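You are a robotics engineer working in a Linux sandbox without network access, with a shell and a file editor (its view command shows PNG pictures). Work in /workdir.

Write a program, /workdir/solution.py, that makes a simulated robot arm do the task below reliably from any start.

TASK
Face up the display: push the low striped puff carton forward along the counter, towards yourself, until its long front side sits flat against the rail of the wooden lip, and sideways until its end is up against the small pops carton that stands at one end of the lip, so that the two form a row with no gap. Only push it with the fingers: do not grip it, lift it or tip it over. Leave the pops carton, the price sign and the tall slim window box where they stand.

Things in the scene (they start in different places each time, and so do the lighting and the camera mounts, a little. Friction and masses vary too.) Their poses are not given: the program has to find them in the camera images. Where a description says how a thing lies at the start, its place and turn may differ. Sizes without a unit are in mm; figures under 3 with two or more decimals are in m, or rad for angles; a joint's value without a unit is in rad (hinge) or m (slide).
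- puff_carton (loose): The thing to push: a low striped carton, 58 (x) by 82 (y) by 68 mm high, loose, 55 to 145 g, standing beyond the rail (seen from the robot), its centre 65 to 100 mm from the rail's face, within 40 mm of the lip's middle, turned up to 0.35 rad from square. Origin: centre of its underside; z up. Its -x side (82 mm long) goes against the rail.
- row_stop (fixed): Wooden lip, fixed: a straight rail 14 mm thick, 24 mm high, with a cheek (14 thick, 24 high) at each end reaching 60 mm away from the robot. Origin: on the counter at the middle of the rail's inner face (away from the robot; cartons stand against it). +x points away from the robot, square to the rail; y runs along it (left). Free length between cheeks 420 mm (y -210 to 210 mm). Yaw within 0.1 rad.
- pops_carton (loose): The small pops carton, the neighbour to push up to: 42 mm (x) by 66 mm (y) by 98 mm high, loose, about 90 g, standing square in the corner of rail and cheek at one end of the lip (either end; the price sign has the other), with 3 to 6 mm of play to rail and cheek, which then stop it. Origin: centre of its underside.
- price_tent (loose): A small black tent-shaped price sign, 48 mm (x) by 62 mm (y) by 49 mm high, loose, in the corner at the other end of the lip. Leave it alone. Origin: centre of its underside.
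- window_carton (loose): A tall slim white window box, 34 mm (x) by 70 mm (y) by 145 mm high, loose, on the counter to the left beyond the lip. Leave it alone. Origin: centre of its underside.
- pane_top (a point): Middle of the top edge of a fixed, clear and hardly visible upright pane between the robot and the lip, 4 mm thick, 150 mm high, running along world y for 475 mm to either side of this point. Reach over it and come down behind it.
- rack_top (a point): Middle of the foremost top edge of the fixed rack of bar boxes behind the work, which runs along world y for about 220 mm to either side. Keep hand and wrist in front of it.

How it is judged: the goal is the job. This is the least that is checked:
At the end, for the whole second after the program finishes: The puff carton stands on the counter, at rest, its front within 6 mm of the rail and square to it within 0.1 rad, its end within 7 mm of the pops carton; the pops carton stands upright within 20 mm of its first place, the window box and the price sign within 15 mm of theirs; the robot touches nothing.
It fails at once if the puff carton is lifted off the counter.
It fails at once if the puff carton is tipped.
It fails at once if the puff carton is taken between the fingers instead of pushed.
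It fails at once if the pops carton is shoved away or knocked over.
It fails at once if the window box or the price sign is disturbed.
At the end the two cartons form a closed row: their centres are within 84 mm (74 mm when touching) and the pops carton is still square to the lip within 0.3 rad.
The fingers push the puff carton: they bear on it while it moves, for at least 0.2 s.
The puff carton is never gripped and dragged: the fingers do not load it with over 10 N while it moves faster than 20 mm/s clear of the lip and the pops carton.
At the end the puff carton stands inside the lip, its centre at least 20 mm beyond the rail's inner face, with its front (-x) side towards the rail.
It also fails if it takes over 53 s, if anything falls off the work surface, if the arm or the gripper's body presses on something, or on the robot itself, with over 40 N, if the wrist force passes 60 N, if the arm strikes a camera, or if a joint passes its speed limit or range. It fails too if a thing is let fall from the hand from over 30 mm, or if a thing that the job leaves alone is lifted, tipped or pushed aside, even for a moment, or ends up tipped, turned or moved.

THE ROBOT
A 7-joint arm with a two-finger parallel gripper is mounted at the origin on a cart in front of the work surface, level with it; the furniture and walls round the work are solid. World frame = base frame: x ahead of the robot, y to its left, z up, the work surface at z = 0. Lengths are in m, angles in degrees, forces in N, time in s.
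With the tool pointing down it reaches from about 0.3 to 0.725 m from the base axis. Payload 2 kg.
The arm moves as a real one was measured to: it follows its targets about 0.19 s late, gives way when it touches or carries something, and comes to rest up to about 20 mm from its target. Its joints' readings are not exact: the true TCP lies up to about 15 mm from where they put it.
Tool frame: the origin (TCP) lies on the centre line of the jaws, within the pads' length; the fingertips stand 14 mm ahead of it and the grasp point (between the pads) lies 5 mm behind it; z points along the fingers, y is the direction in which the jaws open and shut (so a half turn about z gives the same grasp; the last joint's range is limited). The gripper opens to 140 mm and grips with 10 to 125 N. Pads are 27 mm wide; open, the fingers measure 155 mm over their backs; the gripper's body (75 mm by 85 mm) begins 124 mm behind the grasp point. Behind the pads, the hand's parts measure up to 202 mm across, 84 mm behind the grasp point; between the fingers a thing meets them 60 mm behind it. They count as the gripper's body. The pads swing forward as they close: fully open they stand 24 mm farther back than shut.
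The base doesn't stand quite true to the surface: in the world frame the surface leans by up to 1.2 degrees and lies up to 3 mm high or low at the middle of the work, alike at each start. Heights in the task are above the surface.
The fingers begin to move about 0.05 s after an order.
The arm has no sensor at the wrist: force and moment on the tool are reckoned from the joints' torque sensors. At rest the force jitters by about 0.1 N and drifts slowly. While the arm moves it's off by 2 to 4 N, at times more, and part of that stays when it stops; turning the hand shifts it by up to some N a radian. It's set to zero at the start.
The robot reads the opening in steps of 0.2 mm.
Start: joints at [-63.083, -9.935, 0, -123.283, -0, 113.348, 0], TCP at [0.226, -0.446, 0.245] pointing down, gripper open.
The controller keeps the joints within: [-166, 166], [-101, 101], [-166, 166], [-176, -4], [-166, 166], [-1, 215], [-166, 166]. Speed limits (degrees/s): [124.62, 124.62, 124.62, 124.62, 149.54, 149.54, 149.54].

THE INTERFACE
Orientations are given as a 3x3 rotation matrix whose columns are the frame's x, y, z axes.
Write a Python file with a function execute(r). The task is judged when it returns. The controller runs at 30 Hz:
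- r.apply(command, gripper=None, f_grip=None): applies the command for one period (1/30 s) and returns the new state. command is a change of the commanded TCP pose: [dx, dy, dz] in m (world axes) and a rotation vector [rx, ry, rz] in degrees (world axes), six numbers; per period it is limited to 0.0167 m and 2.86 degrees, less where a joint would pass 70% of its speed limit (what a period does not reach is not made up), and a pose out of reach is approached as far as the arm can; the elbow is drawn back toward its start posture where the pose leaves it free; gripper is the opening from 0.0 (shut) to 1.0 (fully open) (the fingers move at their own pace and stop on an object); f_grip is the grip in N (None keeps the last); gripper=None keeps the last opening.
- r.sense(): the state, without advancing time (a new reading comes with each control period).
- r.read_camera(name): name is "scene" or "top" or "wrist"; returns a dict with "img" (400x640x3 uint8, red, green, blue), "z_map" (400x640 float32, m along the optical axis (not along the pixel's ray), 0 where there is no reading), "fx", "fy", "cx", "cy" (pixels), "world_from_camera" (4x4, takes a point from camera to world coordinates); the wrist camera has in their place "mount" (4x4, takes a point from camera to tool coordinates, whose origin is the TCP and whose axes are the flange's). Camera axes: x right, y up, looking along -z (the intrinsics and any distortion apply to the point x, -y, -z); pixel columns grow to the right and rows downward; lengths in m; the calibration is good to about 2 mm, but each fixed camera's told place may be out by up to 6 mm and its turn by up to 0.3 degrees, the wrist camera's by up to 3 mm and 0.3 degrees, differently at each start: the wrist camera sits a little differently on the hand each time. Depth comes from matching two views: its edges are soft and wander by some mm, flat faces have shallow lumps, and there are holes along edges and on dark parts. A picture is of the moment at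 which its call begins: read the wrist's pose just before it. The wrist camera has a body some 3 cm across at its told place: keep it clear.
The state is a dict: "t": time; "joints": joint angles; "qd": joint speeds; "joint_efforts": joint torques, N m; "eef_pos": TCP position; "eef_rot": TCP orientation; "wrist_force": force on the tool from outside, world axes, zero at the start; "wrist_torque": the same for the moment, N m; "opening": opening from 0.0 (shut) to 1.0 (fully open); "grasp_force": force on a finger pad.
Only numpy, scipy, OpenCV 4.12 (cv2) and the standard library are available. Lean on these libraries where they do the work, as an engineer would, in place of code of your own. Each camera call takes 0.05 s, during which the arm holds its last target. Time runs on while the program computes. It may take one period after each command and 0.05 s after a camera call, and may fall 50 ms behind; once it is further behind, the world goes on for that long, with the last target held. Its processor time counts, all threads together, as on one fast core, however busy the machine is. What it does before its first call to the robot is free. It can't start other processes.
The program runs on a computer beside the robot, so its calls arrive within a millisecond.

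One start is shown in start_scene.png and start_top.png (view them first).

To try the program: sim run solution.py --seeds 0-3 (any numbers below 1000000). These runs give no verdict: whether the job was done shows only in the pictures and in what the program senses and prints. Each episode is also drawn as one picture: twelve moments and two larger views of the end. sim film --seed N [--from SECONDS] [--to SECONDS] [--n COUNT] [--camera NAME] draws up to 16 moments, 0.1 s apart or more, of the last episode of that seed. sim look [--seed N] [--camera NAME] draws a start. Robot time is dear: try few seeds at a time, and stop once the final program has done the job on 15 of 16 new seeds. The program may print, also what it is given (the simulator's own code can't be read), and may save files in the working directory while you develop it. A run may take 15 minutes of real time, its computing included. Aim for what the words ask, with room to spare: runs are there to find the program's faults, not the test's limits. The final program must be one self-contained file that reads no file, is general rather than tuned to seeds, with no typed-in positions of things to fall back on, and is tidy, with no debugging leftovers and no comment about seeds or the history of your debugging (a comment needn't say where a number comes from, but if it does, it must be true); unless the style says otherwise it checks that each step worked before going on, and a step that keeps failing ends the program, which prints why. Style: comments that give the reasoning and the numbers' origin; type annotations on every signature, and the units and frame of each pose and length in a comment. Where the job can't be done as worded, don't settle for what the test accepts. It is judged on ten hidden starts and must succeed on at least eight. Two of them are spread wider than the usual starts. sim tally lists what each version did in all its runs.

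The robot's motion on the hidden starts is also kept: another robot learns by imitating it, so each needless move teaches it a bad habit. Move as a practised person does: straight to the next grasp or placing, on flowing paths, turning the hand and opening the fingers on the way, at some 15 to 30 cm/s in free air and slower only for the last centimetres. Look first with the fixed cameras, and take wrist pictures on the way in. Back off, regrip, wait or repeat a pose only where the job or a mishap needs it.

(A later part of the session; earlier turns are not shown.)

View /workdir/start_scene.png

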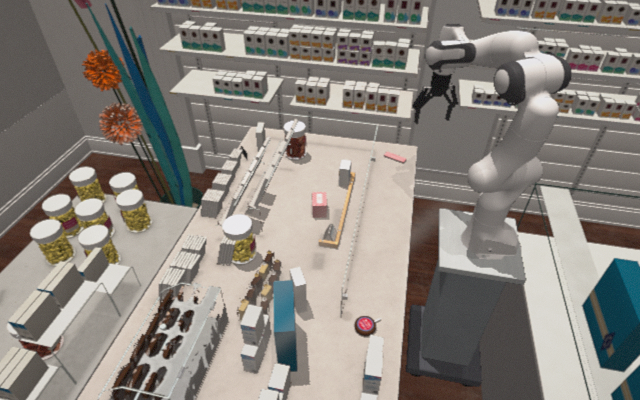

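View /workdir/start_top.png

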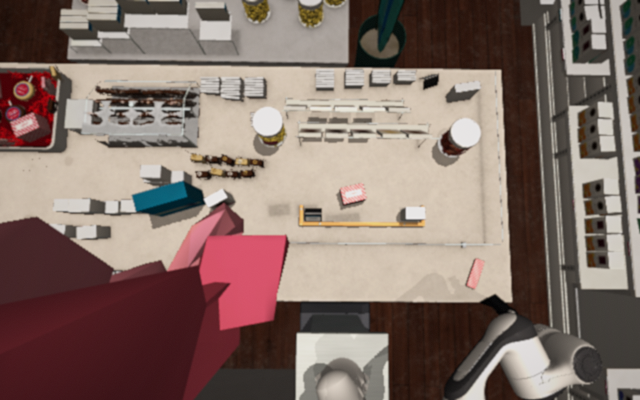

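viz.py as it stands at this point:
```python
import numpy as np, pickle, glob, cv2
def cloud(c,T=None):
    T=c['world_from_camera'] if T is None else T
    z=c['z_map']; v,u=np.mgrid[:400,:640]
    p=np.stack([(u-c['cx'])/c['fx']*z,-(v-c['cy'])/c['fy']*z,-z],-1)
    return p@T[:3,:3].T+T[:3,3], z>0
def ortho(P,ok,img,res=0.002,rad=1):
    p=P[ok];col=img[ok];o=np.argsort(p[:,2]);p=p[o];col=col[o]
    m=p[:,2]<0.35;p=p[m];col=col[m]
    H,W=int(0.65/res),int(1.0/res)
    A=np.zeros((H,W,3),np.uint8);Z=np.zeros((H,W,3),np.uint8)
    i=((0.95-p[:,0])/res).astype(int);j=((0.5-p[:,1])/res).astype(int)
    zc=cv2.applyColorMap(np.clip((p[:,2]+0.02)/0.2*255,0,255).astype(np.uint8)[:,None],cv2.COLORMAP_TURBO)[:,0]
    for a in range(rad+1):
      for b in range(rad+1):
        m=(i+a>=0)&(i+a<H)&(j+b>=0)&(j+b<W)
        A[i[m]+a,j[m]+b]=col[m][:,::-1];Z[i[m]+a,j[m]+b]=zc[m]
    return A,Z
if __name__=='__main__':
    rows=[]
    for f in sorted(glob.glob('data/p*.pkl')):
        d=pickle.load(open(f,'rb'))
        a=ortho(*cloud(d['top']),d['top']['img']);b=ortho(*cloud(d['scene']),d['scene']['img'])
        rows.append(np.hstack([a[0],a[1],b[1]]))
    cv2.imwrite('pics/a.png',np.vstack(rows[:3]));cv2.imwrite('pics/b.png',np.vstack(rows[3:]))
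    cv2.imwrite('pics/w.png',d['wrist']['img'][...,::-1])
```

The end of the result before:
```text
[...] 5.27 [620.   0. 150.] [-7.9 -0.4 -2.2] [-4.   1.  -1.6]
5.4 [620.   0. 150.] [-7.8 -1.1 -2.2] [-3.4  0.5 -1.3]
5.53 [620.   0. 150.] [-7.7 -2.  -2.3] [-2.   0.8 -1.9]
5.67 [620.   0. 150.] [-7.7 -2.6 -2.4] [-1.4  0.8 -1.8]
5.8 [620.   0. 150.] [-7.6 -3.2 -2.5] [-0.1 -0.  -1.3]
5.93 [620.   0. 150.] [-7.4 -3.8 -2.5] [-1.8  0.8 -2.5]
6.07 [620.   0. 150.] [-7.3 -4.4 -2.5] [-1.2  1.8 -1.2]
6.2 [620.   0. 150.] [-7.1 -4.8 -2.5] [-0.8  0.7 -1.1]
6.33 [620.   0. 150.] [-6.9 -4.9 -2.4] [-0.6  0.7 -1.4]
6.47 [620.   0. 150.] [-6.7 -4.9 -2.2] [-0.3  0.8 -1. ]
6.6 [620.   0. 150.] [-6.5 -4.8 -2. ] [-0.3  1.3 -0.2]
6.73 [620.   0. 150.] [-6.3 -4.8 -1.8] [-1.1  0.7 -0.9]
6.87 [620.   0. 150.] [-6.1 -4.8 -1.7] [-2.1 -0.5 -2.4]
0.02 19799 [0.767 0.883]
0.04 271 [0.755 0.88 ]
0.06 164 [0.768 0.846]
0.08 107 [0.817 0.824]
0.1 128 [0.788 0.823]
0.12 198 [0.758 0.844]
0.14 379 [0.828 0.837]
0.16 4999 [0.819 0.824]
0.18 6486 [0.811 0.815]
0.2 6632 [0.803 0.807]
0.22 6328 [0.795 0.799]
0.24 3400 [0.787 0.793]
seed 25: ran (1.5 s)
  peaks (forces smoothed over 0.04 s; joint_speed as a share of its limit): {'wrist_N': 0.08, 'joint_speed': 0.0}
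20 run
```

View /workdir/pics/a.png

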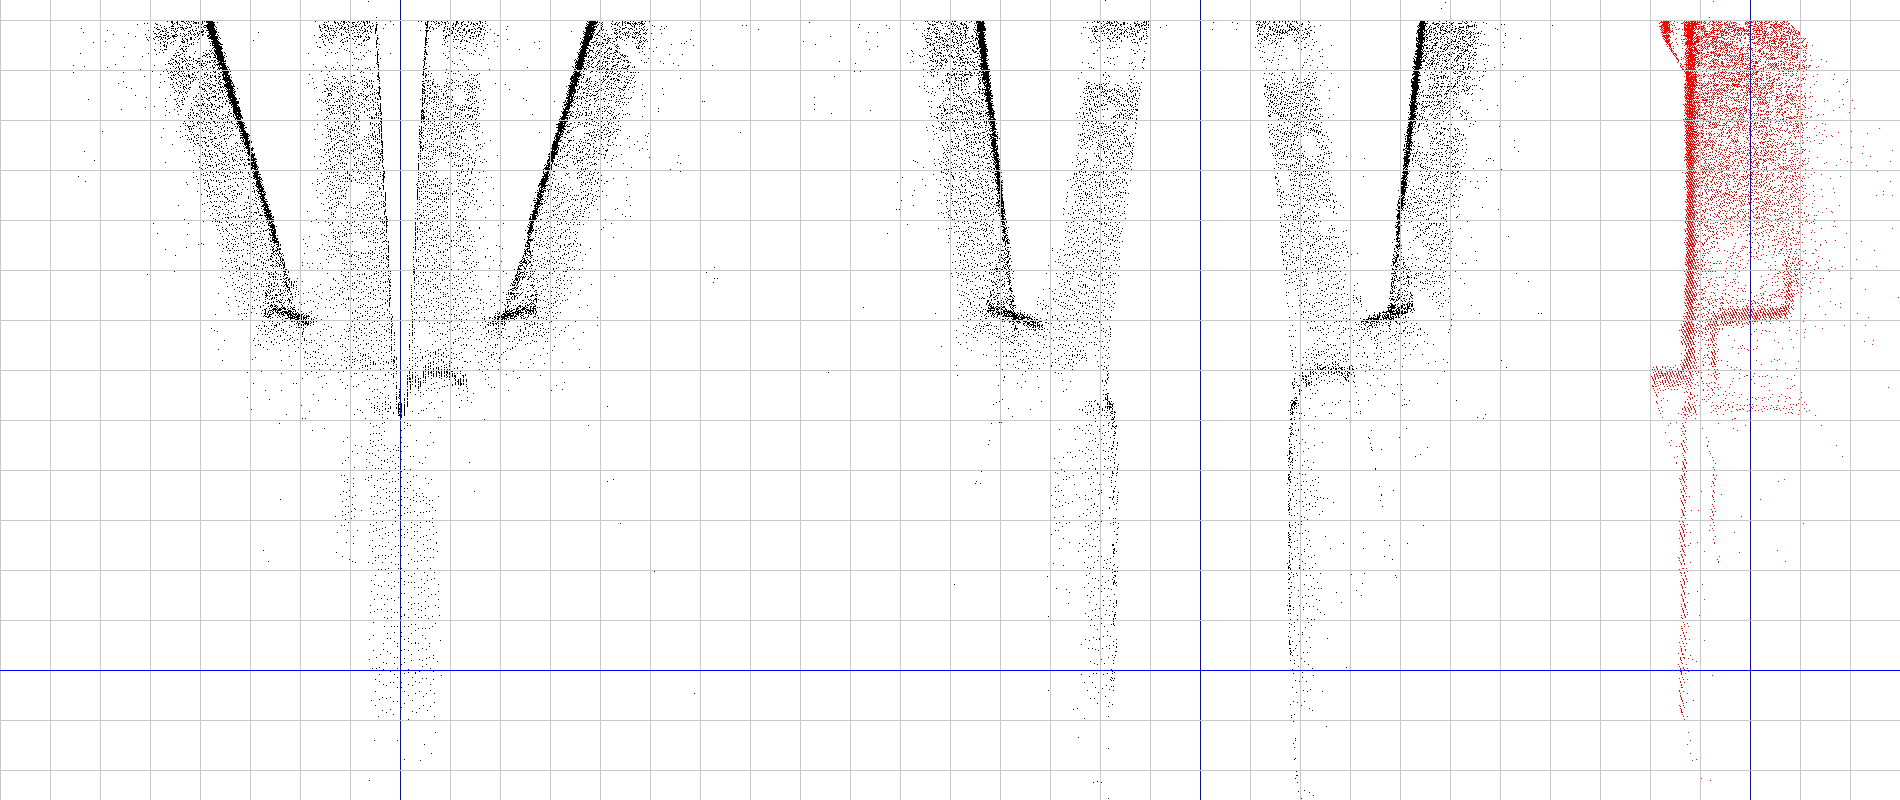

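```bash
cd /workdir; cat > v5.py <<'E'
from viz import *
ims=[]
for k,f in enumerate(sorted(glob.glob('data/p*.pkl'))):
    d=pickle.load(open(f,'rb'))
    P,ok=cloud(d['top'])
    m=ok&(abs(P[...,2]-.068)<.014)&(P[...,0]>.5)&(P[...,0]<.77)&(abs(P[...,1])<.2)
    n,l,st,_=cv2.connectedComponentsWithStats(m.astype(np.uint8));j=1+st[1:,4].argmax()
    q=P[l==j][:,:2];(c,s,a)=cv2.minAreaRect((q*1000).astype(np.float32))
    p=P[ok];rk=p[(abs(p[:,1])<0.2)&(p[:,0]>0.7)&(p[:,0]<0.82)&(p[:,2]>0.15)&(p[:,2]<.5)]
    print(k,np.round(c),np.round(s),round((a+45)%90-45),np.percentile(rk[:,0],1).round(3))
    ims.append(cv2.resize(d['top']['img'][90:270,180:480],None,fx=1.3,fy=1.3))
cv2.imwrite('pics/a.png',np.vstack([np.hstack(ims[i*5+1:i*5+6]) for i in range(5)])[...,::-1])
E
python3 v5.py
```

View /workdir/pics/a.png

```text
0 [662.   6.] [56. 76.] 0 0.778
1 [629. -87.] [79. 57.] -17 0.776
2 [605.   8.] [54. 76.] 3 0.773
3 [669. -69.] [77. 62.] -24 0.78
4 [617.  86.] [77. 57.] -18 0.77
5 [598.   7.] [80. 59.] -21 0.775
6 [679.  14.] [58. 79.] 19 0.781
7 [698. -54.] [78. 63.] -2 0.775
8 [626.  36.] [79. 61.] -10 0.776
9 [596. 168.] [58. 64.] 1 0.779
10 [681. -74.] [78. 57.] -18 0.776
11 [670. -52.] [80. 55.] -16 0.768
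12 [ 663. -163.] [57. 74.] 7 0.774
13 [618. 130.] [87. 64.] -21 0.776
14 [698.  44.] [62. 85.] 12 0.772
15 [684. -58.] [77. 59.] -12 0.776
16 [673. -88.] [59. 83.] 15 0.771
17 [589.  33.] [54. 79.] 3 0.77
18 [631.  -4.] [82. 59.] -3 0.776
19 [636.  77.] [77. 59.] -1 0.776
20 [ 585. -104.] [58. 82.] 19 0.773
21 [690.  69.] [84. 57.] -22 0.781
22 [598.  28.] [59. 80.] 17 0.774
23 [696. -31.] [79. 58.] -15 0.776
24 [ 651. -111.] [79. 59.] -17 0.771
25 [ 581. -106.] [52. 78.] 12 0.771
```

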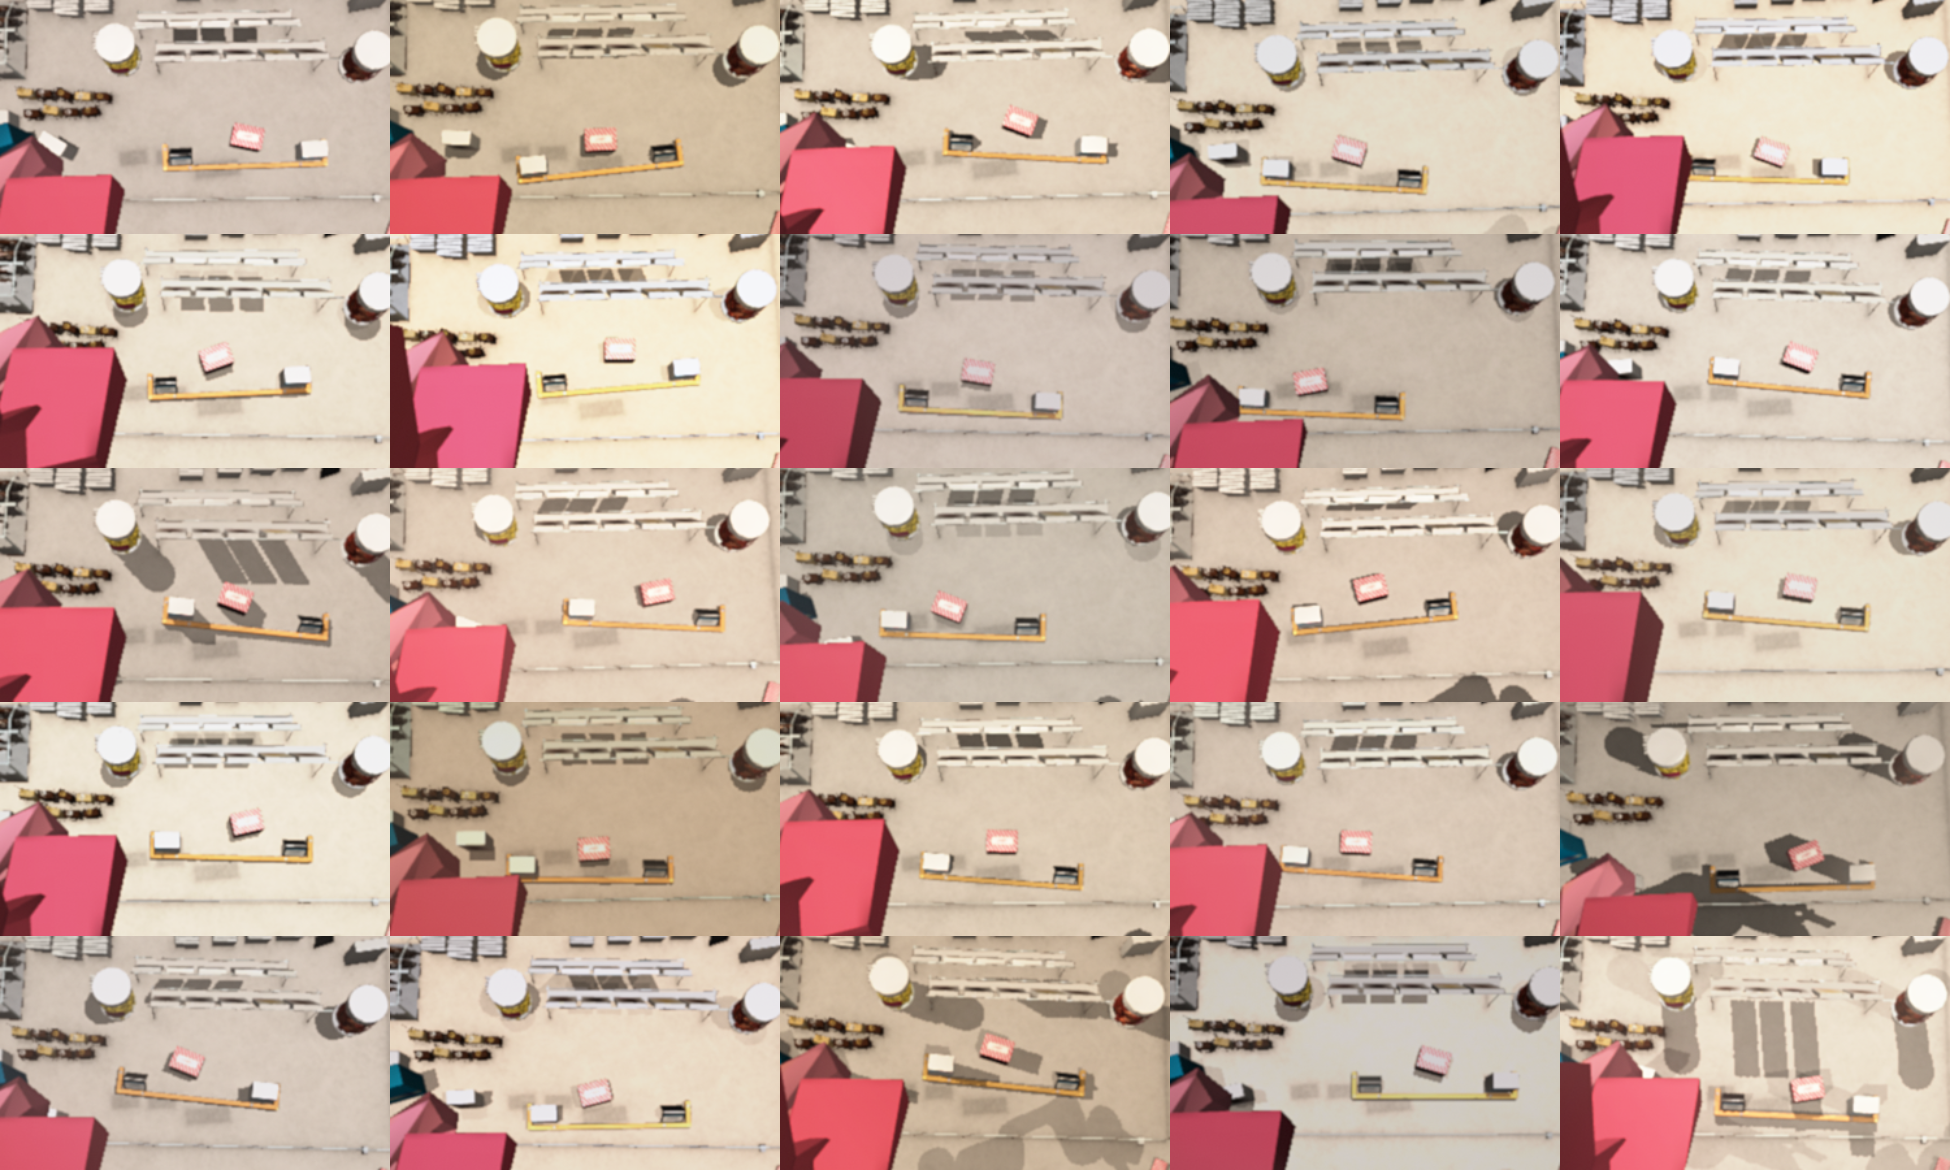

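```bash
cd /workdir; cat > solution.py <<'E'
"""Face up the display: push the puff carton against the rail, then along it to the pops carton.

The fingers stay shut throughout, so the carton can never come between them. A fixed camera
finds the carton and the rack; the wrist camera then measures rail and cartons relative to the
hand, which cancels the error of the joint readings. Each push ends with a wrist picture that
decides what is still to do.

Units: m, rad, N, s, unless a name or comment says otherwise.
Frames: "world" is the base frame as the joint readings give it. "lip" has its origin on the
counter at the rail's inner face, x away from the robot, y along the rail, z up from the counter.
A "stance" is the hand's pose in the lip frame: [x, y, z] of the TCP, then lean (positive: wrist
nearer the robot than the fingertips) and roll (positive: wrist to the right of the fingertips).
"""
from collections import deque
from dataclasses import dataclass
from typing import Any, Callable, Optional

import cv2
import numpy as np
from scipy.interpolate import CubicHermiteSpline, PchipInterpolator
from scipy.optimize import least_squares
from scipy.spatial.transform import Rotation

Array = np.ndarray

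# Sizes from the task (m): x, y, height in each thing's own frame.
PUFF = np.array([0.058, 0.082, 0.068])
POPS = np.array([0.042, 0.066, 0.098])
RAIL_THICKNESS, RAIL_HEIGHT = 0.014, 0.024
PANE_HEIGHT = 0.150
# Pops carton's centre to the sign's near end (m): the lip's free 420 mm, less half the pops
# carton, the 62 mm sign and up to 6 mm of play at each cheek.
POPS_TO_SIGN = 0.420 - 0.033 - 0.062 - 0.012

# The shut hand (m, tool frame). The first three follow from the task's figures.
TIP_AHEAD = 0.014  # fingertips ahead of the TCP
PAD_HALF_WIDTH = 0.0135  # along x
PAD_THICKNESS = 0.0075  # along y, each finger
# Measured with the depth cameras: a lug on the wrist stands out 80 mm along x (85 mm with the
# hand turned by the lip's 0.1 rad) from 240 mm behind the TCP, level with the rack's top edge.
LUG_OUT, LUG_BEHIND = 0.085, 0.240
# Measured likewise, and rounded up: cross-sections (half x, half y, z) that bound first the
# fingers and then their linkage.
HAND_OUTLINE = (((0.015, 0.010, 0.016), (0.015, 0.018, -0.060)),
                ((0.015, 0.038, -0.060), (0.021, 0.072, -0.150)))

# Fingertips 14 mm above the counter: clear of it, yet under the rail's 24 mm top, so that
# pressing the carton home cannot lever it over the rail.
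PUSH_HEIGHT = 0.014 + TIP_AHEAD  # m, TCP above the counter
HOVER_HEIGHT = 0.135  # m, TCP above the counter; the fingertips clear the pops carton by 23 mm
STANDOFF = 0.012  # m, between finger and carton before a push
RACK_MARGIN = 0.012  # m, between the wrist's lug and the rack
TIPS_FIRST_LEAN = np.radians(-3.0)  # where the rack allows it, only the tips touch the carton
# The fingers' backs step out by 5 mm some 34 mm above the tips (measured), which is 8.4 degrees:
# rolled further than that, the tips touch first.
TIPS_FIRST_ROLL = np.radians(13.0)

AIR_SPEED, NEAR_SPEED, PUSH_SPEED, CREEP_SPEED = 0.27, 0.13, 0.07, 0.025  # m/s
PERIOD = 1 / 30  # s
LAG_PERIODS = 6  # the arm follows its targets about 0.19 s late

# What counts as done: about half of what the task allows.
RAIL_GAP_OK, POPS_GAP_OK, SKEW_OK = 0.0035, 0.003, 0.05  # m, m, rad
MAX_PUSHES = 6  # the job takes two; the others are for mishaps


class StepFailed(Exception):
    """A step did not work, and the program cannot safely go on."""


def transform(frame: Array, points: Array) -> Array:
    """Points (m, ... x 3) given in `frame`, expressed in that 4x4 frame's parent."""
    return points @ frame[:3, :3].T + frame[:3, 3]


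def tool_pose(state: dict) -> Array:
    """World from tool (4x4, m), by the joint readings."""
    pose = np.eye(4)
    pose[:3, :3], pose[:3, 3] = state["eef_rot"], state["eef_pos"]
    return pose


# ---------------------------------------------------------------------------------- perception

class View:
    """One picture, turned into heights above the counter that it shows."""

    def __init__(self, shot: dict, camera: Array, hidden: Optional[Array] = None) -> None:
        """`camera` is world from camera (4x4, m); `hidden` marks pixels that show the hand."""
        self.shot, self.camera = shot, camera
        self.depth = shot["z_map"]  # m
        self.hidden = np.zeros(self.depth.shape, bool) if hidden is None else hidden
        self.valid = (self.depth > 0) & ~self.hidden
        rows, cols = self.depth.shape
        self.normal, level = self._fit_counter()
        self.camera_height = float(self.normal @ camera[:3, 3] - level)  # m above the counter
        up = (self.normal @ camera[:3, :3]).astype(np.float32)  # the normal in camera axes
        across = (np.arange(cols, dtype=np.float32) - float(shot["cx"])) / float(shot["fx"])
        down = (np.arange(rows, dtype=np.float32) - float(shot["cy"])) / float(shot["fy"])
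        rise = up[0] * across - up[1] * down[:, None] - up[2]
        self.height = self.camera_height + rise * self.depth  # m above the counter, per pixel

    def _rays(self, rows: Array, cols: Array) -> Array:
        """The pixels' rays (world axes), scaled to unit depth."""
        s = self.shot
        rays = np.c_[(cols - s["cx"]) / s["fx"], (s["cy"] - rows) / s["fy"], -np.ones(len(rows))]
        return rays @ self.camera[:3, :3].T

    def points(self, rows: Array, cols: Array) -> Array:
        """What the pixels show (m, world), by their depth."""
        return self.camera[:3, 3] + self._rays(rows, cols) * self.depth[rows, cols, None]

    def points_at(self, rows: Array, cols: Array, height: float) -> Array:
        """Where the pixels' rays are `height` m above the counter (m, world): no depth noise."""
        rays = self._rays(rows, cols)
        reach = (height - self.camera_height) / (rays @ self.normal)
        return self.camera[:3, 3] + rays * reach[:, None]

    def _fit_counter(self) -> tuple[Array, float]:
        """The counter as (unit normal, level in m): normal @ world point = level."""
        rows, cols = np.nonzero(self.valid[::5, ::5])
        points = self.points(5 * rows, 5 * cols)
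        # The counter is nominally at z = 0; only its part round the arm matters.
        points = points[(np.abs(points[:, 2]) < 0.04) & (np.hypot(*points[:, :2].T) < 0.9)]
        if len(points) < 200:
            raise StepFailed("the counter is not in view")
        basis = np.c_[points[:, :2], np.ones(len(points))]
        keep = np.ones(len(points), bool)
        for _ in range(5):
            plane = np.linalg.lstsq(basis[keep], points[keep, 2], rcond=None)[0]
            error = np.abs(basis @ plane - points[:, 2])
            keep = error < 3.5 * np.median(error)
        normal = np.array([-plane[0], -plane[1], 1.0])
        length = np.linalg.norm(normal)
        return normal / length, float(plane[2] / length)

    def frame_at(self, origin: Array, yaw: float) -> Array:
        """World from a frame (4x4, m) on the counter under `origin` (m, world), turned by `yaw`."""
        y_axis = np.cross(self.normal, [np.cos(yaw), np.sin(yaw), 0.0])
        y_axis /= np.linalg.norm(y_axis)
        above = self.normal @ (origin - self.camera[:3, 3]) + self.camera_height
        frame = np.eye(4)
        frame[:3, :3] = np.c_[np.cross(y_axis, self.normal), y_axis, self.normal]
        frame[:3, 3] = origin - above * self.normal
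        return frame

    def layer(self, height: float, band: float) -> Array:
        """Mask of faces within `band` m of `height` m, without pinholes and thin edge smears."""
        mask = (self.valid & (np.abs(self.height - height) < band)).astype(np.uint8)
        kernel = np.ones((3, 3), np.uint8)
        return cv2.morphologyEx(cv2.morphologyEx(mask, cv2.MORPH_CLOSE, kernel),
                                cv2.MORPH_OPEN, kernel)


def hand_mask(shot: dict) -> Array:
    """The pixels of a wrist picture that the shut hand covers."""
    mask = np.zeros(shot["z_map"].shape, np.uint8)
    camera_from_tool = np.linalg.inv(shot["mount"])
    for part in HAND_OUTLINE:
        corners = [[i * x, j * y, z] for x, y, z in part for i in (-1, 1) for j in (-1, 1)]
        x, y, z = transform(camera_from_tool, np.array(corners)).T
        pixels = np.c_[shot["cx"] - shot["fx"] * x / z, shot["cy"] + shot["fy"] * y / z]
        cv2.fillConvexPoly(mask, cv2.convexHull(pixels.astype(np.int32)), 1)
    # 6 pixels are 4 mm at the fingertips, which covers the error of the camera's mount.
    return cv2.dilate(mask, np.ones((13, 13), np.uint8)) > 0


def fit_rectangle(edge: Array, size: Array, guess: Array) -> tuple[Array, float]:
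    """Pose [x, y, yaw] of a rectangle of known size through edge points, and their median miss.

    All in one plane frame (m, rad). Soft depth edges swell or shrink the outline, so a common
    offset of all four sides is fitted as well.
    """
    def misses(p: Array) -> Array:
        cos, sin = np.cos(p[2]), np.sin(p[2])
        local = (edge - p[:2]) @ np.array([[cos, -sin], [sin, cos]])
        outside = (np.abs(local) - size[:2] / 2).max(axis=1) - p[3]
        return np.append(outside, p[3])  # the last entry holds the offset if sides are hidden

    fit = least_squares(misses, np.append(guess, 0.0), loss="soft_l1", f_scale=0.001,
                        x_scale=[1, 1, 30, 1], xtol=1e-4, ftol=1e-4, max_nfev=20)
    return fit.x[:3], float(np.median(np.abs(fit.fun)))


def find_carton(view: View, frame: Array, size: Array, band: float,
                plausible: Callable[[Array], bool]) -> Optional[Array]:
    """Pose [x, y, yaw] (m, rad, in `frame`) of the carton of this size, found by its top face.

    `band` (m) is the depth noise to allow for; `plausible` vets a centre [x, y] in `frame`.
    """
    frame_from_world = np.linalg.inv(frame)
    # Where the outline borders on something that hides the top, it is not the carton's edge.
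    cover = view.hidden | (view.valid & (view.height > size[2] + 3 * band))
    cover[[0, -1], :] = cover[:, [0, -1]] = True
    cover = cv2.dilate(cover.astype(np.uint8), np.ones((7, 7), np.uint8)) > 0
    contours, _ = cv2.findContours(view.layer(size[2], band), cv2.RETR_EXTERNAL,
                                   cv2.CHAIN_APPROX_NONE)
    best, best_score = None, 0.0
    for contour in contours:
        if len(contour) < 30:
            continue
        cols, rows = contour[::1 + len(contour) // 200, 0].T
        outline = transform(frame_from_world, view.points_at(rows, cols, size[2]))[:, :2]
        outline_mm = (1000 * outline).astype(np.float32)
        centre, sides, degrees = cv2.minAreaRect(outline_mm)
        filled = cv2.contourArea(outline_mm) * 1e-6 / (size[0] * size[1])
        edge = outline[~cover[rows, cols]]
        if not (0.45 < filled < 1.35 and max(sides) < 1300 * size[1] and len(edge) > 20
                and plausible(np.array(centre) / 1000)):
            continue
        guess = np.append(np.array(centre) / 1000, np.radians((degrees + 45) % 90 - 45))
        pose, miss = fit_rectangle(edge, size, guess)
        if miss < 0.003 and filled > best_score:
            best, best_score = pose, filled
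    return best


def find_lip(view: View, near: Array) -> Array:
    """World from lip (4x4, m), with its origin abreast of `near` (m, world).

    The rail is the longest straight strip at its height within 0.15 m on the robot's side of `near`.
    """
    rows, cols = np.nonzero(view.layer(RAIL_HEIGHT, 0.005)[::2, ::2])
    top = view.points_at(2 * rows, 2 * cols, RAIL_HEIGHT)
    top = top[(np.abs(top[:, 0] - near[0] + 0.06) < 0.09) & (np.abs(top[:, 1] - near[1]) < 0.3)]
    if len(top) < 100:
        raise StepFailed("the rail is not in view")
    x, y = (top[:, :2] - near[:2]).T
    votes = []
    for slope in np.arange(-0.18, 0.181, 0.01):  # the lip is turned by about 0.1 rad at most
        counts, bins = np.histogram(x - slope * y, bins=130, range=(-0.2, 0.06))
        counts = np.convolve(counts, np.ones(7), "same")  # 7 bins of 2 mm: the rail's thickness
        votes.append((counts.max(), slope, bins[counts.argmax()] + 0.001))
    _, slope, offset = max(votes)
    for _ in range(3):
        on_rail = np.abs(x - slope * y - offset) < 0.7 * RAIL_THICKNESS
        slope, offset = np.polyfit(y[on_rail], x[on_rail], 1)
    if np.ptp(y[on_rail]) < 0.15:
        raise StepFailed("too little of the rail is in view")
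    middle = np.array([near[0] + offset, near[1], top[on_rail, 2].mean()])
    lip = view.frame_at(middle, -np.arctan(slope))
    lip[:3, 3] += lip[:3, 0] * RAIL_THICKNESS / 2
    return lip


def find_rack(view: View, puff: Array) -> Optional[float]:
    """World x (m) of the rack's foremost edge behind the carton at `puff` (m, world)."""
    rows, cols = np.nonzero(view.layer(0.27, 0.06))  # the heights that the wrist comes down to
    points = view.points(rows, cols)
    behind = points[(points[:, 0] > puff[0]) & (np.abs(points[:, 1] - puff[1]) < 0.15), 0]
    return float(np.percentile(behind, 3)) if len(behind) > 50 else None


@dataclass
class Scene:
    """What is known of the work. Carton poses are [x, y, yaw] (m, rad) in the lip frame."""
    lip: Array  # world from lip, 4x4, m
    puff: Array
    rack_x: float  # m, world: the rack's foremost edge
    pops: Optional[Array] = None  # unknown until the wrist camera has seen it

    def puff_in_world(self) -> Array:
        """Centre of the puff carton's underside (m, world)."""
        return transform(self.lip, np.append(self.puff[:2], 0.0))

    def side(self) -> float:
        """+1 if the pops carton is at the lip's left end, -1 if at its right end."""
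        return float(np.sign(self.pops[1] - self.puff[1]))

    def rail_gap(self) -> float:
        """From the rail to the farther of the puff carton's front corners (m)."""
        return float(self.puff[0] - PUFF[0] / 2 + PUFF[1] / 2 * abs(np.sin(self.puff[2])))

    def pops_gap(self) -> float:
        """Between the two cartons' facing ends (m)."""
        return float(abs(self.pops[1] - self.puff[1]) - (PUFF[1] + POPS[1]) / 2)

    def at_rail(self) -> bool:
        return self.rail_gap() < RAIL_GAP_OK and abs(self.puff[2]) < SKEW_OK

    def at_pops(self) -> bool:
        return self.pops_gap() < POPS_GAP_OK


def survey(r: Any) -> Scene:
    """A first Scene from a fixed camera; its lip frame is a stand-in under the carton."""
    for name in ("top", "scene"):  # the second is for when something hides the work from above
        shot = r.read_camera(name)
        view = View(shot, shot["world_from_camera"])
        counter = view.frame_at(np.zeros(3), 0.0)
        # Within the arm's reach and ahead of it; these cameras' depth is noisy by some 4 mm.
        puff = find_carton(view, counter, PUFF, 0.012,
                           lambda c: 0.3 < c[0] < 0.78 and abs(c[1]) < 0.3)
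        if puff is None:
            continue
        centre = transform(counter, np.append(puff[:2], 0.0))
        rack_x = find_rack(view, centre)
        if rack_x is not None:
            return Scene(view.frame_at(centre, 0.0), np.array([0.0, 0.0, puff[2]]), rack_x)
    raise StepFailed("neither fixed camera shows the puff carton and the rack")


def measure(shot: dict, tool: Array, scene: Scene) -> Scene:
    """The Scene anew from a wrist picture, taken with the tool at `tool` (world, 4x4, m)."""
    view = View(shot, tool @ shot["mount"], hand_mask(shot))
    first = scene.pops is None
    lip = find_lip(view, scene.puff_in_world() if first else scene.lip[:3, 3] + [0.06, 0.0, 0.0])
    puff = find_carton(view, lip, PUFF, 0.005, lambda c: 0 < c[0] < 0.15 and abs(c[1]) < 0.22)
    if puff is None:
        raise StepFailed("the wrist camera does not show the puff carton standing level")
    pops = find_carton(view, lip, POPS, 0.005, lambda c: 0 < c[0] < 0.05 and abs(c[1]) < 0.3)
    if pops is None and first:
        raise StepFailed("the wrist camera does not show the pops carton")
    seen = Scene(lip, puff, scene.rack_x, scene.pops if pops is None else pops)
    if first:
        # Fixed camera and joint readings disagree about the rack as they do about the carton.
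        seen.rack_x += seen.puff_in_world()[0] - scene.puff_in_world()[0]
    return seen
E
cat > t1.py <<'E'
from solution import *
import pickle,glob,time
class R:
    def __init__(s,d,only): s.d=d; s.only=only
    def read_camera(s,n): return s.d[s.only]
for k,f in enumerate(sorted(glob.glob('data/p*.pkl'))):
    d=pickle.load(open(f,'rb'));o=[]
    for n in('top','scene'):
        t=time.process_time()
        try: s=survey(R(d,n));o+=[(s.puff_in_world()*1000).round(),round(np.degrees(s.puff[2])),round(s.rack_x,3),round(time.process_time()-t,3)]
        except StepFailed as e:o+=['fail']
    print(k,*o)
log,shots=pickle.load(open('data/m.pkl','rb'))
s=survey(R(shots[0],'top')) if 0 else None
for d in shots[:2]:
    s=Scene(np.eye(4),np.array([.629,-.087,0]),.775);t=time.process_time()
    try:s=measure(d['wrist'],tool_pose(d['s']),s);print(s,s.puff_in_world(),time.process_time()-t)
    except StepFailed as e:print(e)
im=d['wrist']['img'].copy();im[hand_mask(d['wrist']),1]+=60
im=shots[0]['wrist']['img'].copy();im[hand_mask(d['wrist']),1]+=60;cv2.imwrite('pics/a.png',im[...,::-1])
E
OMP_NUM_THREADS=1 python3 t1.py
```

View /workdir/pics/a.png

```text
0 [661.   8.   5.] 3 0.779 0.231 [644.  25.   2.] 6 0.766 0.017
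1 [627. -85.  -0.] -15 0.776 0.021 [629. -76.  -1.] -12 0.785 0.018
2 [605.   9.  -4.] 4 0.774 0.019 [609.  15.  -9.] 4 0.782 0.017
3 [668. -68.   4.] -22 0.781 0.015 [664. -51.  -8.] -19 0.775 0.015
4 [616.  86.  -2.] -15 0.77 0.016 [618.  94.   7.] -19 0.774 0.016
5 [597.   8.  -3.] -19 0.777 0.016 [605.  15.   2.] -20 0.782 0.015
6 [677.  14.   4.] 19 0.782 0.019 [666.  33.  -1.] 9 0.769 0.021
7 [695. -50.   3.] -1 0.776 0.022 [702. -43.   5.] -3 0.789 0.017
8 [624.  36.  -0.] -10 0.776 0.013 [628.  55.   4.] -5 0.78 0.011
9 [596. 175.  -2.] 9 0.779 0.019 [586. 186.   0.] 13 0.769 0.018
10 [679. -72.   0.] -19 0.776 0.019 [677. -70.   3.] -17 0.779 0.016
11 [668. -51.  -4.] -18 0.77 0.017 [670. -48.  -3.] -24 0.778 0.015
12 [ 661. -162.   -0.] 9 0.774 0.017 [ 655. -141.    4.] 18 0.777 0.018
13 [615. 129.  13.] -20 0.776 0.015 [608. 140.   2.] -22 0.771 0.02
14 [696.  45.   5.] 14 0.773 0.017 fail
15 [682. -56.  -5.] -10 0.777 0.015 [674. -44.  -6.] -9 0.769 0.013
16 [672. -85.   5.] 11 0.772 0.015 [674. -67.  -7.] 11 0.78 0.019
17 [588.  34.  -3.] 0 0.771 0.012 [597.  45.   0.] 3 0.781 0.011
18 [631.  -5.  -0.] -2 0.777 0.012 [627.   4.  -5.] -9 0.775 0.011
19 [633.  77.   7.] -4 0.778 0.014 [625.  76.  -2.] -6 0.774 0.011
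20 [ 585. -103.    3.] 20 0.774 0.016 [581. -88.   8.] 5 0.771 0.016
21 [688.  70.   4.] -20 0.781 0.016 [685.  75.   1.] -18 0.776 0.015
22 [597.  30.   4.] 13 0.775 0.018 [591.  41.  -5.] 8 0.767 0.018
23 [695. -30.   1.] -15 0.777 0.017 [687.  -6.   4.] -12 0.769 0.015
24 [ 650. -109.    0.] -14 0.772 0.019 [ 655. -105.    1.] -16 0.782 0.017
25 [ 580. -106.   -4.] 10 0.772 0.018 [568. -90.  -4.] 11 0.767 0.018
Scene(lip=array([[ 0.9997599 , -0.01590161, -0.01507568,  0.56230898],
       [ 0.01626033,  0.99958023,  0.02397861, -0.08746851],
       [ 0.01468805, -0.02421799,  0.99959879,  0.00800362],
       [ 0.        ,  0.        ,  0.        ,  1.        ]]), puff=array([ 0.0667231 , -0.00977861, -0.21514368]), rack_x=np.float64(0.7751715521950256), pops=array([ 0.02541259, -0.17695278, -0.00560249])) [ 0.62917155 -0.09615807  0.00922047] 0.024286063999999996
Scene(lip=array([[ 0.99967893, -0.01982997, -0.01577382,  0.56331175],
       [ 0.02015892,  0.99957672,  0.02097613, -0.08736507],
       [ 0.01535118, -0.02128738,  0.99965554,  0.00772542],
       [ 0.        ,  0.        ,  0.        ,  1.        ]]), puff=array([ 0.06695807, -0.00564059, -0.22761314]), rack_x=np.float64(0.7763601737199279), pops=array([ 0.02544229, -0.17051542,  0.00530829])) [ 0.63036017 -0.09165347  0.00887338] 0.023519335000000474
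```

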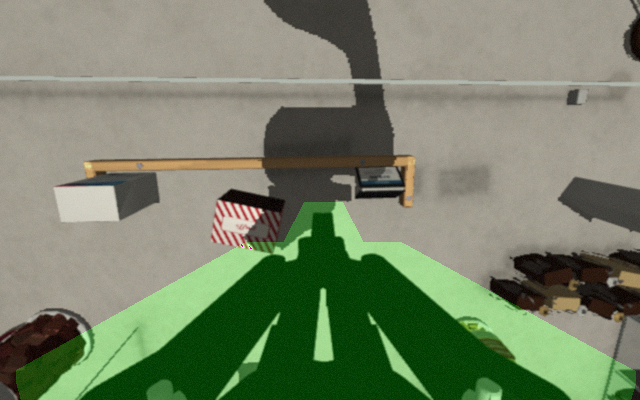

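```bash
cd /workdir; python3 - <<'E'
s=open('solution.py').read()
s=s.replace("((0.015, 0.010, 0.016), (0.015, 0.018, -0.060)),\n                ((0.015, 0.038, -0.060), (0.021, 0.072, -0.150)))","((0.014, 0.008, 0.014), (0.014, 0.016, -0.060)),\n                ((0.012, 0.036, -0.062), (0.014, 0.066, -0.150)))")
s+='''

# -------------------------------------------------------------------------------------- motion

# A "pose" is six numbers in the world frame: the TCP (m), then the rotation vector (rad) that
# turns the hand from DOWN. A waypoint is a pose and the speed (m/s) on the way to it.
DOWN = Rotation.from_euler("x", np.pi)  # fingers down, camera on the robot's side
Waypoint = tuple[Array, float]


def hand_pose(state: dict) -> Array:
    """The hand's pose (world; m, rad) by the joint readings."""
    turn = Rotation.from_matrix(state["eef_rot"]) * DOWN.inv()
    return np.append(state["eef_pos"], turn.as_rotvec())


def pose_of(scene: Scene, stance: Array) -> Array:
    """The pose (world; m, rad) of a stance (lip frame; m, rad)."""
    lean, roll = stance[3:]
    turn = Rotation.from_matrix(scene.lip[:3, :3]) * Rotation.from_euler("YX", [-lean, roll])
    return np.append(transform(scene.lip, stance[:3]), turn.as_rotvec())


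class Arm:
    """Leads the shut hand along smooth paths and trims away the arm's standing error."""

    ACCELERATION = 0.6  # m/s^2
    TRIM_RATE = 3.0  # 1/s; with the arm's 0.19 s lag this leaves about 57 degrees of phase margin
    TRIM_LIMIT = np.array([0.025] * 3 + [0.06] * 3)  # m, rad: the arm rests up to 20 mm off
    PATH_METRIC = np.array([1.0] * 3 + [0.15] * 3)  # a radian of turn counts as 0.15 m of path
    CRASH_FORCE = 25.0  # N: far above the force reading's error, far below the 40 N allowed

    def __init__(self, r: Any) -> None:
        self.r = r
        self.state = r.sense()
        self.aim = hand_pose(self.state)  # where the path is now
        self.sent = self.aim.copy()  # what the controller has been told
        self.trim = np.zeros(6)
        self.past = deque([self.aim] * LAG_PERIODS, maxlen=LAG_PERIODS)
        self.speed = 0.0  # m/s along the path
        self.heading = np.zeros(6)  # change of pose per m of path

    def step(self, aim: Array) -> None:
        """Aim at a pose (world; m, rad) for one control period."""
        error = self.past[0] - hand_pose(self.state)
        self.trim = np.clip(self.trim + self.TRIM_RATE * PERIOD * error,
                            -self.TRIM_LIMIT, self.TRIM_LIMIT)
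        target = aim + self.trim
        turn = Rotation.from_rotvec(target[3:]) * Rotation.from_rotvec(self.sent[3:]).inv()
        command = np.append(target[:3] - self.sent[:3], turn.as_rotvec(degrees=True))
        self.state = self.r.apply(command, gripper=0.0, f_grip=20.0)
        self.aim, self.sent = aim, target
        self.past.append(aim)
        if np.linalg.norm(self.state["wrist_force"]) > self.CRASH_FORCE:
            raise StepFailed("the hand has run into something")

    def follow(self, waypoints: list[Waypoint], leave_at: Optional[int] = None,
               until: Optional[Callable[[], bool]] = None) -> None:
        """Flow through the waypoints and brake to the last.

        Returns early and still under way, so that the next path can take over, on passing
        waypoint number `leave_at` or as soon as `until` holds.
        """
        nodes = np.array([self.aim] + [pose for pose, _ in waypoints])
        chords = np.linalg.norm(np.diff(nodes, axis=0) * self.PATH_METRIC, axis=1)
        marks = np.append(0.0, np.cumsum(np.maximum(chords, 1e-4)))  # m of path at each node
        # Shape-preserving slopes round the corners without swinging out beyond the waypoints.
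        slopes = PchipInterpolator(marks, nodes)(marks, 1)
        if self.speed > CREEP_SPEED:
            slopes[0] = self.heading
        path = CubicHermiteSpline(marks, nodes, slopes)
        speeds = np.array([speed for _, speed in waypoints] + [0.0])
        done, end = 0.0, marks[-1 if leave_at is None else leave_at + 1]
        while done < end:
            leg = np.searchsorted(marks, done, "right") - 1
            to_go = np.maximum(marks[leg:] - done, 0.0)
            allowed = np.sqrt(speeds[leg:] ** 2 + 2 * self.ACCELERATION * to_go).min()
            self.speed = min(allowed, self.speed + self.ACCELERATION * PERIOD)
            done = min(done + self.speed * PERIOD, marks[-1])
            self.heading = path(done, 1)
            self.step(path(done))
            if until is not None and until():
                return
        if leave_at is None:
            self.speed = 0.0

    def settle(self, until: Callable[[], bool], patience: float) -> None:
        """Hold the aim until the condition holds, for `patience` s at most."""
        self.speed = 0.0
        for _ in range(round(patience / PERIOD)):
            if until():
                return
            self.step(self.aim)

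    def give_way(self, trim: Array) -> None:
        """Stop pressing: aim at where the hand is, with the trim (m, rad) it had before contact."""
        self.aim, self.trim, self.speed = hand_pose(self.state), trim, 0.0
        self.past.extend([self.aim] * LAG_PERIODS)


# ------------------------------------------------------------------------------------- the job

def stance_behind(scene: Scene, x: float, y: float) -> Array:
    """The stance whose fingers' near edges touch an upright face at (x, y) (m, lip frame).

    The hand leans towards the robot no more than the rack demands. Leaning, the fingers meet the
    carton's top edge; the same spot on them is kept at that height whatever the lean, so that
    straightening up during the push does not rub the carton upwards.
    """
    spot = PUFF[2] - PUSH_HEIGHT  # m behind the TCP
    room = scene.rack_x - RACK_MARGIN - transform(scene.lip, np.array([x, y, 0.0]))[0]
    # The lug stands out * cos(lean) - behind * sin(lean) beyond the face; equate that to room.
    out, behind = PAD_HALF_WIDTH + LUG_OUT, LUG_BEHIND - spot
    lean = np.arccos(np.clip(room / np.hypot(out, behind), -1, 1)) - np.arctan2(behind, out)
    if lean <= 0:
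        return np.array([x + PAD_HALF_WIDTH, y, PUSH_HEIGHT, max(lean, TIPS_FIRST_LEAN), 0.0])
    cos, sin = np.cos(lean), np.sin(lean)
    return np.array([x + PAD_HALF_WIDTH * cos + spot * sin, y,
                     PUFF[2] - spot * cos + PAD_HALF_WIDTH * sin, lean, 0.0])


def stance_beside(scene: Scene, x: float, y: float) -> Array:
    """The stance whose leading fingertip touches a face at (x, y) (m, lip frame), pushing popswards."""
    lead = TIP_AHEAD * np.sin(TIPS_FIRST_ROLL) + PAD_THICKNESS * np.cos(TIPS_FIRST_ROLL)
    side = scene.side()
    return np.array([x, y - side * lead, PUSH_HEIGHT, 0.0, side * TIPS_FIRST_ROLL])


def raised(stance: Array, height: float) -> Array:
    """The same stance with the TCP `height` m above the counter."""
    return np.array([stance[0], stance[1], height, stance[3], stance[4]])


def room_to_sign(scene: Scene) -> float:
    """Along the rail, from the puff carton's trailing end to the price sign (m)."""
    return POPS_TO_SIGN - abs(scene.pops[1] - scene.puff[1]) - PUFF[1] / 2


def forward_line(scene: Scene) -> tuple[Array, Array]:
    """Where the forward push meets the carton's back (m), and its unit direction; lip x and y.

    The line runs through the carton's centre, so the push hardly turns it. It slants away from
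    the price sign if the fingers would otherwise lack room for the sideways push.
    """
    slant = 0.0
    if scene.pops is not None:
        # 70 mm takes the fingers, a standoff either side of them and the carton's squaring up.
        travel = max(scene.puff[0] - PUFF[0] / 2, 0.01)
        slant = scene.side() * np.clip((0.070 - room_to_sign(scene)) / travel, 0.0, 0.3)
    direction = np.array([-1.0, slant]) / np.hypot(1.0, slant)
    yaw = scene.puff[2]
    to_back = PUFF[0] / 2 / -(direction @ [np.cos(yaw), np.sin(yaw)])
    # On a skew face the fingers' outer corner touches a little before their middle would.
    return scene.puff[:2] - direction * (to_back + PAD_THICKNESS * abs(np.tan(yaw))), direction


def ready_behind(scene: Scene) -> Array:
    """The stance from which the forward push starts."""
    contact, direction = forward_line(scene)
    return stance_behind(scene, *(contact - STANDOFF * direction))


def ready_beside(scene: Scene) -> Array:
    """The stance from which the sideways push starts, between the carton and the price sign."""
    spare = room_to_sign(scene) - 0.030  # m; the rolled fingers take 30 mm up to the sign's height
    if spare < 0.004:
        raise StepFailed("there is no room for the fingers between puff carton and price sign")
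    x, y, yaw = scene.puff
    reach = PUFF[1] / 2 + min(STANDOFF, spare / 2)
    return stance_beside(scene, x + scene.side() * reach * np.sin(yaw), y - scene.side() * reach)


class Job:
    """The sequence of looks and pushes."""

    OVERTRAVEL = 0.003  # m beyond the measured contact: the error of the wrist camera's mount
    HOME_FORCE = 5.0  # N; sliding the carton takes about 1 N, and the reading errs by 2 to 4 N

    def __init__(self, r: Any) -> None:
        self.r = r
        self.scene = survey(r)
        self.arm = Arm(r)
        self.at_face: Optional[str] = None  # "back" or "end" while the hand is down by the carton

    def look(self) -> None:
        """Update the scene from a wrist picture, with one more try if that shows too little."""
        for last_try in (False, True):
            tool = tool_pose(self.r.sense())
            try:
                self.scene = measure(self.r.read_camera("wrist"), tool, self.scene)
                return
            except StepFailed:
                if last_try:
                    raise
                self.arm.settle(lambda: False, LAG_PERIODS * PERIOD)

    def waypoints(self, *legs: tuple[Array, float]) -> list[Waypoint]:
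        """Waypoints from pairs of stance and speed (m/s)."""
        return [(pose_of(self.scene, stance), speed) for stance, speed in legs]

    def tcp(self) -> Array:
        """Where the TCP is (m, lip frame)."""
        return transform(np.linalg.inv(self.scene.lip), self.arm.state["eef_pos"])

    def reach_over_pane(self) -> None:
        """Swing from the start to above the carton's back, and look on the way down."""
        ready = ready_behind(self.scene)
        above = pose_of(self.scene, raised(ready, HOVER_HEIGHT))
        # The pane stands before the rail, so over 79 mm before the carton's centre. Up to 60 mm
        # before that centre the fingertips stay 45 mm above its top.
        start = self.arm.aim
        share = (self.scene.puff_in_world()[0] - 0.060 - start[0]) / (above[0] - start[0])
        crest = start + np.clip(share, 0.1, 0.9) * (above - start)
        crest[2] = PANE_HEIGHT + TIP_AHEAD + 0.045
        self.arm.follow([(crest, AIR_SPEED), (above, AIR_SPEED),
                         (pose_of(self.scene, ready), NEAR_SPEED)], leave_at=1)
        self.look()

    def clear_of_face(self) -> Array:
        """The stance one standoff back from the face that the fingers are at."""
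        x, y, _ = self.tcp()
        if self.at_face == "back":
            return stance_behind(self.scene, x - PAD_HALF_WIDTH + STANDOFF, y)
        stance = ready_beside(self.scene)
        stance[0] = x
        return stance

    def go_to_face(self, face: str) -> None:
        """Bring the fingers up to the carton's "back" or "end", from above or round its corner."""
        scene = self.scene
        ready = ready_behind(scene) if face == "back" else ready_beside(scene)
        if self.at_face is None:
            # In line by the time the fingertips pass the carton's top.
            stances = [raised(ready, PUFF[2] + TIP_AHEAD + 0.005)]
        else:
            stances = [self.clear_of_face()]
            if self.at_face != face:
                behind, beside = (ready, stances[0]) if face == "back" else (stances[0], ready)
                corner = np.array([behind[0], beside[1], *behind[2:4], beside[4] / 2])
                stances.append(corner)
        self.arm.follow(self.waypoints(*[(s, NEAR_SPEED) for s in stances + [ready]]))
        self.at_face = face
        self.look()

    def press_home(self, stance: Array, direction: Array) -> None:
        """Creep to the stance, pushing along `direction` (world, unit), unless stopped before."""
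        arm = self.arm
        goal = pose_of(self.scene, stance)
        trim, force = arm.trim.copy(), arm.state["wrist_force"]

        def home() -> bool:
            resisted = (force - arm.state["wrist_force"]) @ direction > self.HOME_FORCE
            return resisted or (goal[:3] - arm.state["eef_pos"]) @ direction < 0.001

        arm.follow([(goal, CREEP_SPEED)], until=home)
        arm.settle(home, 0.6)
        arm.give_way(trim)
        self.look()

    def push_to_rail(self) -> None:
        """Push the carton forward until its front lies flat against the rail."""
        self.go_to_face("back")
        contact, direction = forward_line(self.scene)
        x, _, yaw = self.scene.puff
        free = x - PUFF[0] / 2 * np.cos(yaw) - PUFF[1] / 2 * abs(np.sin(yaw))  # m, nearest corner
        if free > 0.010:
            line = [contact + direction * d for d in np.linspace(0.0, free, 4)]
            path = self.waypoints(*[(stance_behind(self.scene, *p), PUSH_SPEED) for p in line])
            self.arm.follow(path, until=lambda: np.linalg.norm(path[-1][0][:3] - self.arm.aim[:3]) < 0.004)
            self.look()
        # A skew carton swings square about the corner that meets the rail. The fingers go with
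        # its back, as they would wedge it if they had to slip.
        swing = -PUFF[0] * np.sin(self.scene.puff[2])
        aim = transform(np.linalg.inv(self.scene.lip), self.arm.aim[:3])
        home = stance_behind(self.scene, PUFF[0] - self.OVERTRAVEL, aim[1] + swing)
        self.press_home(home, -self.scene.lip[:3, 0])

    def push_to_pops(self) -> None:
        """Push the carton along the rail until it touches the pops carton."""
        self.go_to_face("end")
        side = self.scene.side()

        def short_of_pops(gap: float) -> Array:
            # Ending 2 mm nearer the rail than the carton's middle keeps its tail on the rail.
            tail = self.scene.pops[1] - side * (POPS[1] / 2 + PUFF[1] + gap)
            return stance_beside(self.scene, PUFF[0] / 2 - 0.002, tail)

        if self.scene.pops_gap() > 0.015:
            self.arm.follow(self.waypoints((short_of_pops(0.010), PUSH_SPEED),
                                           (short_of_pops(0.0), CREEP_SPEED)), leave_at=0)
            self.look()
        self.press_home(short_of_pops(-self.OVERTRAVEL), side * self.scene.lip[:3, 1])

    def withdraw(self) -> None:
        """Ease off the carton and rise clear of everything."""
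        clear = self.clear_of_face()
        self.arm.follow(self.waypoints((raised(clear, clear[2] + 0.008), NEAR_SPEED),
                                       (raised(clear, HOVER_HEIGHT), AIR_SPEED)))
        self.arm.settle(lambda: self.tcp()[2] > HOVER_HEIGHT - 0.005, 0.5)
        self.at_face = None

    def run(self) -> None:
        """Push until a picture taken with the hand withdrawn shows the closed row."""
        self.reach_over_pane()
        pushes = 0
        while True:
            if self.scene.at_rail() and self.scene.at_pops():
                if self.at_face is None:
                    return
                self.withdraw()
                self.look()
                continue
            if pushes == MAX_PUSHES:
                raise StepFailed(f"the row is still open after {pushes} pushes")
            if self.scene.at_rail():
                self.push_to_pops()
            else:
                self.push_to_rail()
            pushes += 1

    def report(self) -> str:
        """The row as last seen."""
        return (f"{1000 * self.scene.rail_gap():.1f} mm from the rail, "
                f"{1000 * self.scene.pops_gap():.1f} mm from the pops carton, "
                f"{self.scene.puff[2]:.3f} rad from square")


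def execute(r: Any) -> None:
    """Do the job on robot `r`, or stop and print why not."""
    cv2.setNumThreads(1)  # all threads' time counts against the control period
    job = None
    try:
        job = Job(r)
        job.run()
        print(f"Done: the puff carton stands {job.report()}.")
    except StepFailed as failure:
        print(f"Stopped: {failure}.")
'''
open('solution.py','w').write(s)
E
cat > hook.py <<'E'

# ---- dev hook
import pickle as _pk, time as _tm
_exec=execute; _meas=measure
def execute(r):
    log=[];shots=[];ost=Arm.step
    def step(self,aim):
        try: ost(self,aim)
        finally: log.append((self.state,aim,self.trim.copy(),self.past[0]))
    Arm.step=step
    def m(shot,tool,scene):
        t=r.sense()['t'];shots.append([t,shot,tool,scene,None])
        s=_meas(shot,tool,scene);shots[-1][4]=s
        tcp=transform(np.linalg.inv(s.lip),tool[:3,3])*1000
        z=s.lip[:3,:3].T@tool[:3,2]
        print(f"t{t:5.2f} puff {s.puff[0]*1e3:5.1f} {s.puff[1]*1e3:6.1f} {s.puff[2]:6.3f} pops {s.pops[0]*1e3:4.1f} {s.pops[1]*1e3:6.1f} {s.pops[2]:6.3f} gaps {s.rail_gap()*1e3:5.1f} {s.pops_gap()*1e3:5.1f} tcp {tcp.round(1)} lean {np.degrees(z[0]):.1f} lipx {s.lip[0,3]:.3f} rack {s.rack_x:.3f}")
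        return s
    globals()['measure']=m
    try:_exec(r)
    finally:
        Arm.step=ost
        for s in shots: s[3]=vars(s[3]); s[4]=s[4] and vars(s[4])
        n=f"data/r{int(_tm.time()*1000)%10**8}.pkl";print(n,r.sense()['t']);_pk.dump((log,shots),open(n,'wb'))
E
cat solution.py hook.py > dev.py; sim run dev.py --seeds 3
```

```text
seed 3: ran (10.54 s, 0.06 s of it while the program computed)
  peaks (forces smoothed over 0.04 s; joint_speed as a share of its limit): {'wrist_N': 4.87, 'joint_speed': 0.34}
  printed:
    t 2.70 puff  67.7   -9.9 -0.239 pops 26.2 -176.4  0.015 gaps  48.4  92.5 tcp [120.9  -3.7 144. ] lean 0.7 lipx 0.562 rack 0.779
    t 3.58 puff  67.3   -5.0 -0.236 pops 26.2 -176.4  0.015 gaps  47.9  97.3 tcp [125.4 -10.4  41. ] lean 1.5 lipx 0.563 rack 0.779
    t 4.30 puff  61.5   -3.8 -0.209 pops 26.2 -176.4  0.015 gaps  41.0  98.6 tcp [106.   -7.   24.8] lean -2.1 lipx 0.563 rack 0.779
    t 5.82 puff  28.4    3.6 -0.002 pops 26.2 -176.4  0.015 gaps  -0.5 106.0 tcp [71.7  5.8 30. ] lean -2.3 lipx 0.562 rack 0.779
    t 7.07 puff  28.4    7.7 -0.001 pops 26.2 -176.4  0.015 gaps  -0.6 110.1 tcp [59.7 65.3 16.3] lean -2.8 lipx 0.565 rack 0.779
    t 8.75 puff  38.0  -80.4  0.011 pops 25.3 -165.7 -0.009 gaps   9.4  11.3 tcp [ 30.4 -30.7  29.3] lean 0.1 lipx 0.562 rack 0.779
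    Stopped: the wrist camera does not show the puff carton standing level.
    data/r16197977.pkl 9.1833
seed 3 drawn, picture: /workdir/pics/film_28_3.png
1 run
```

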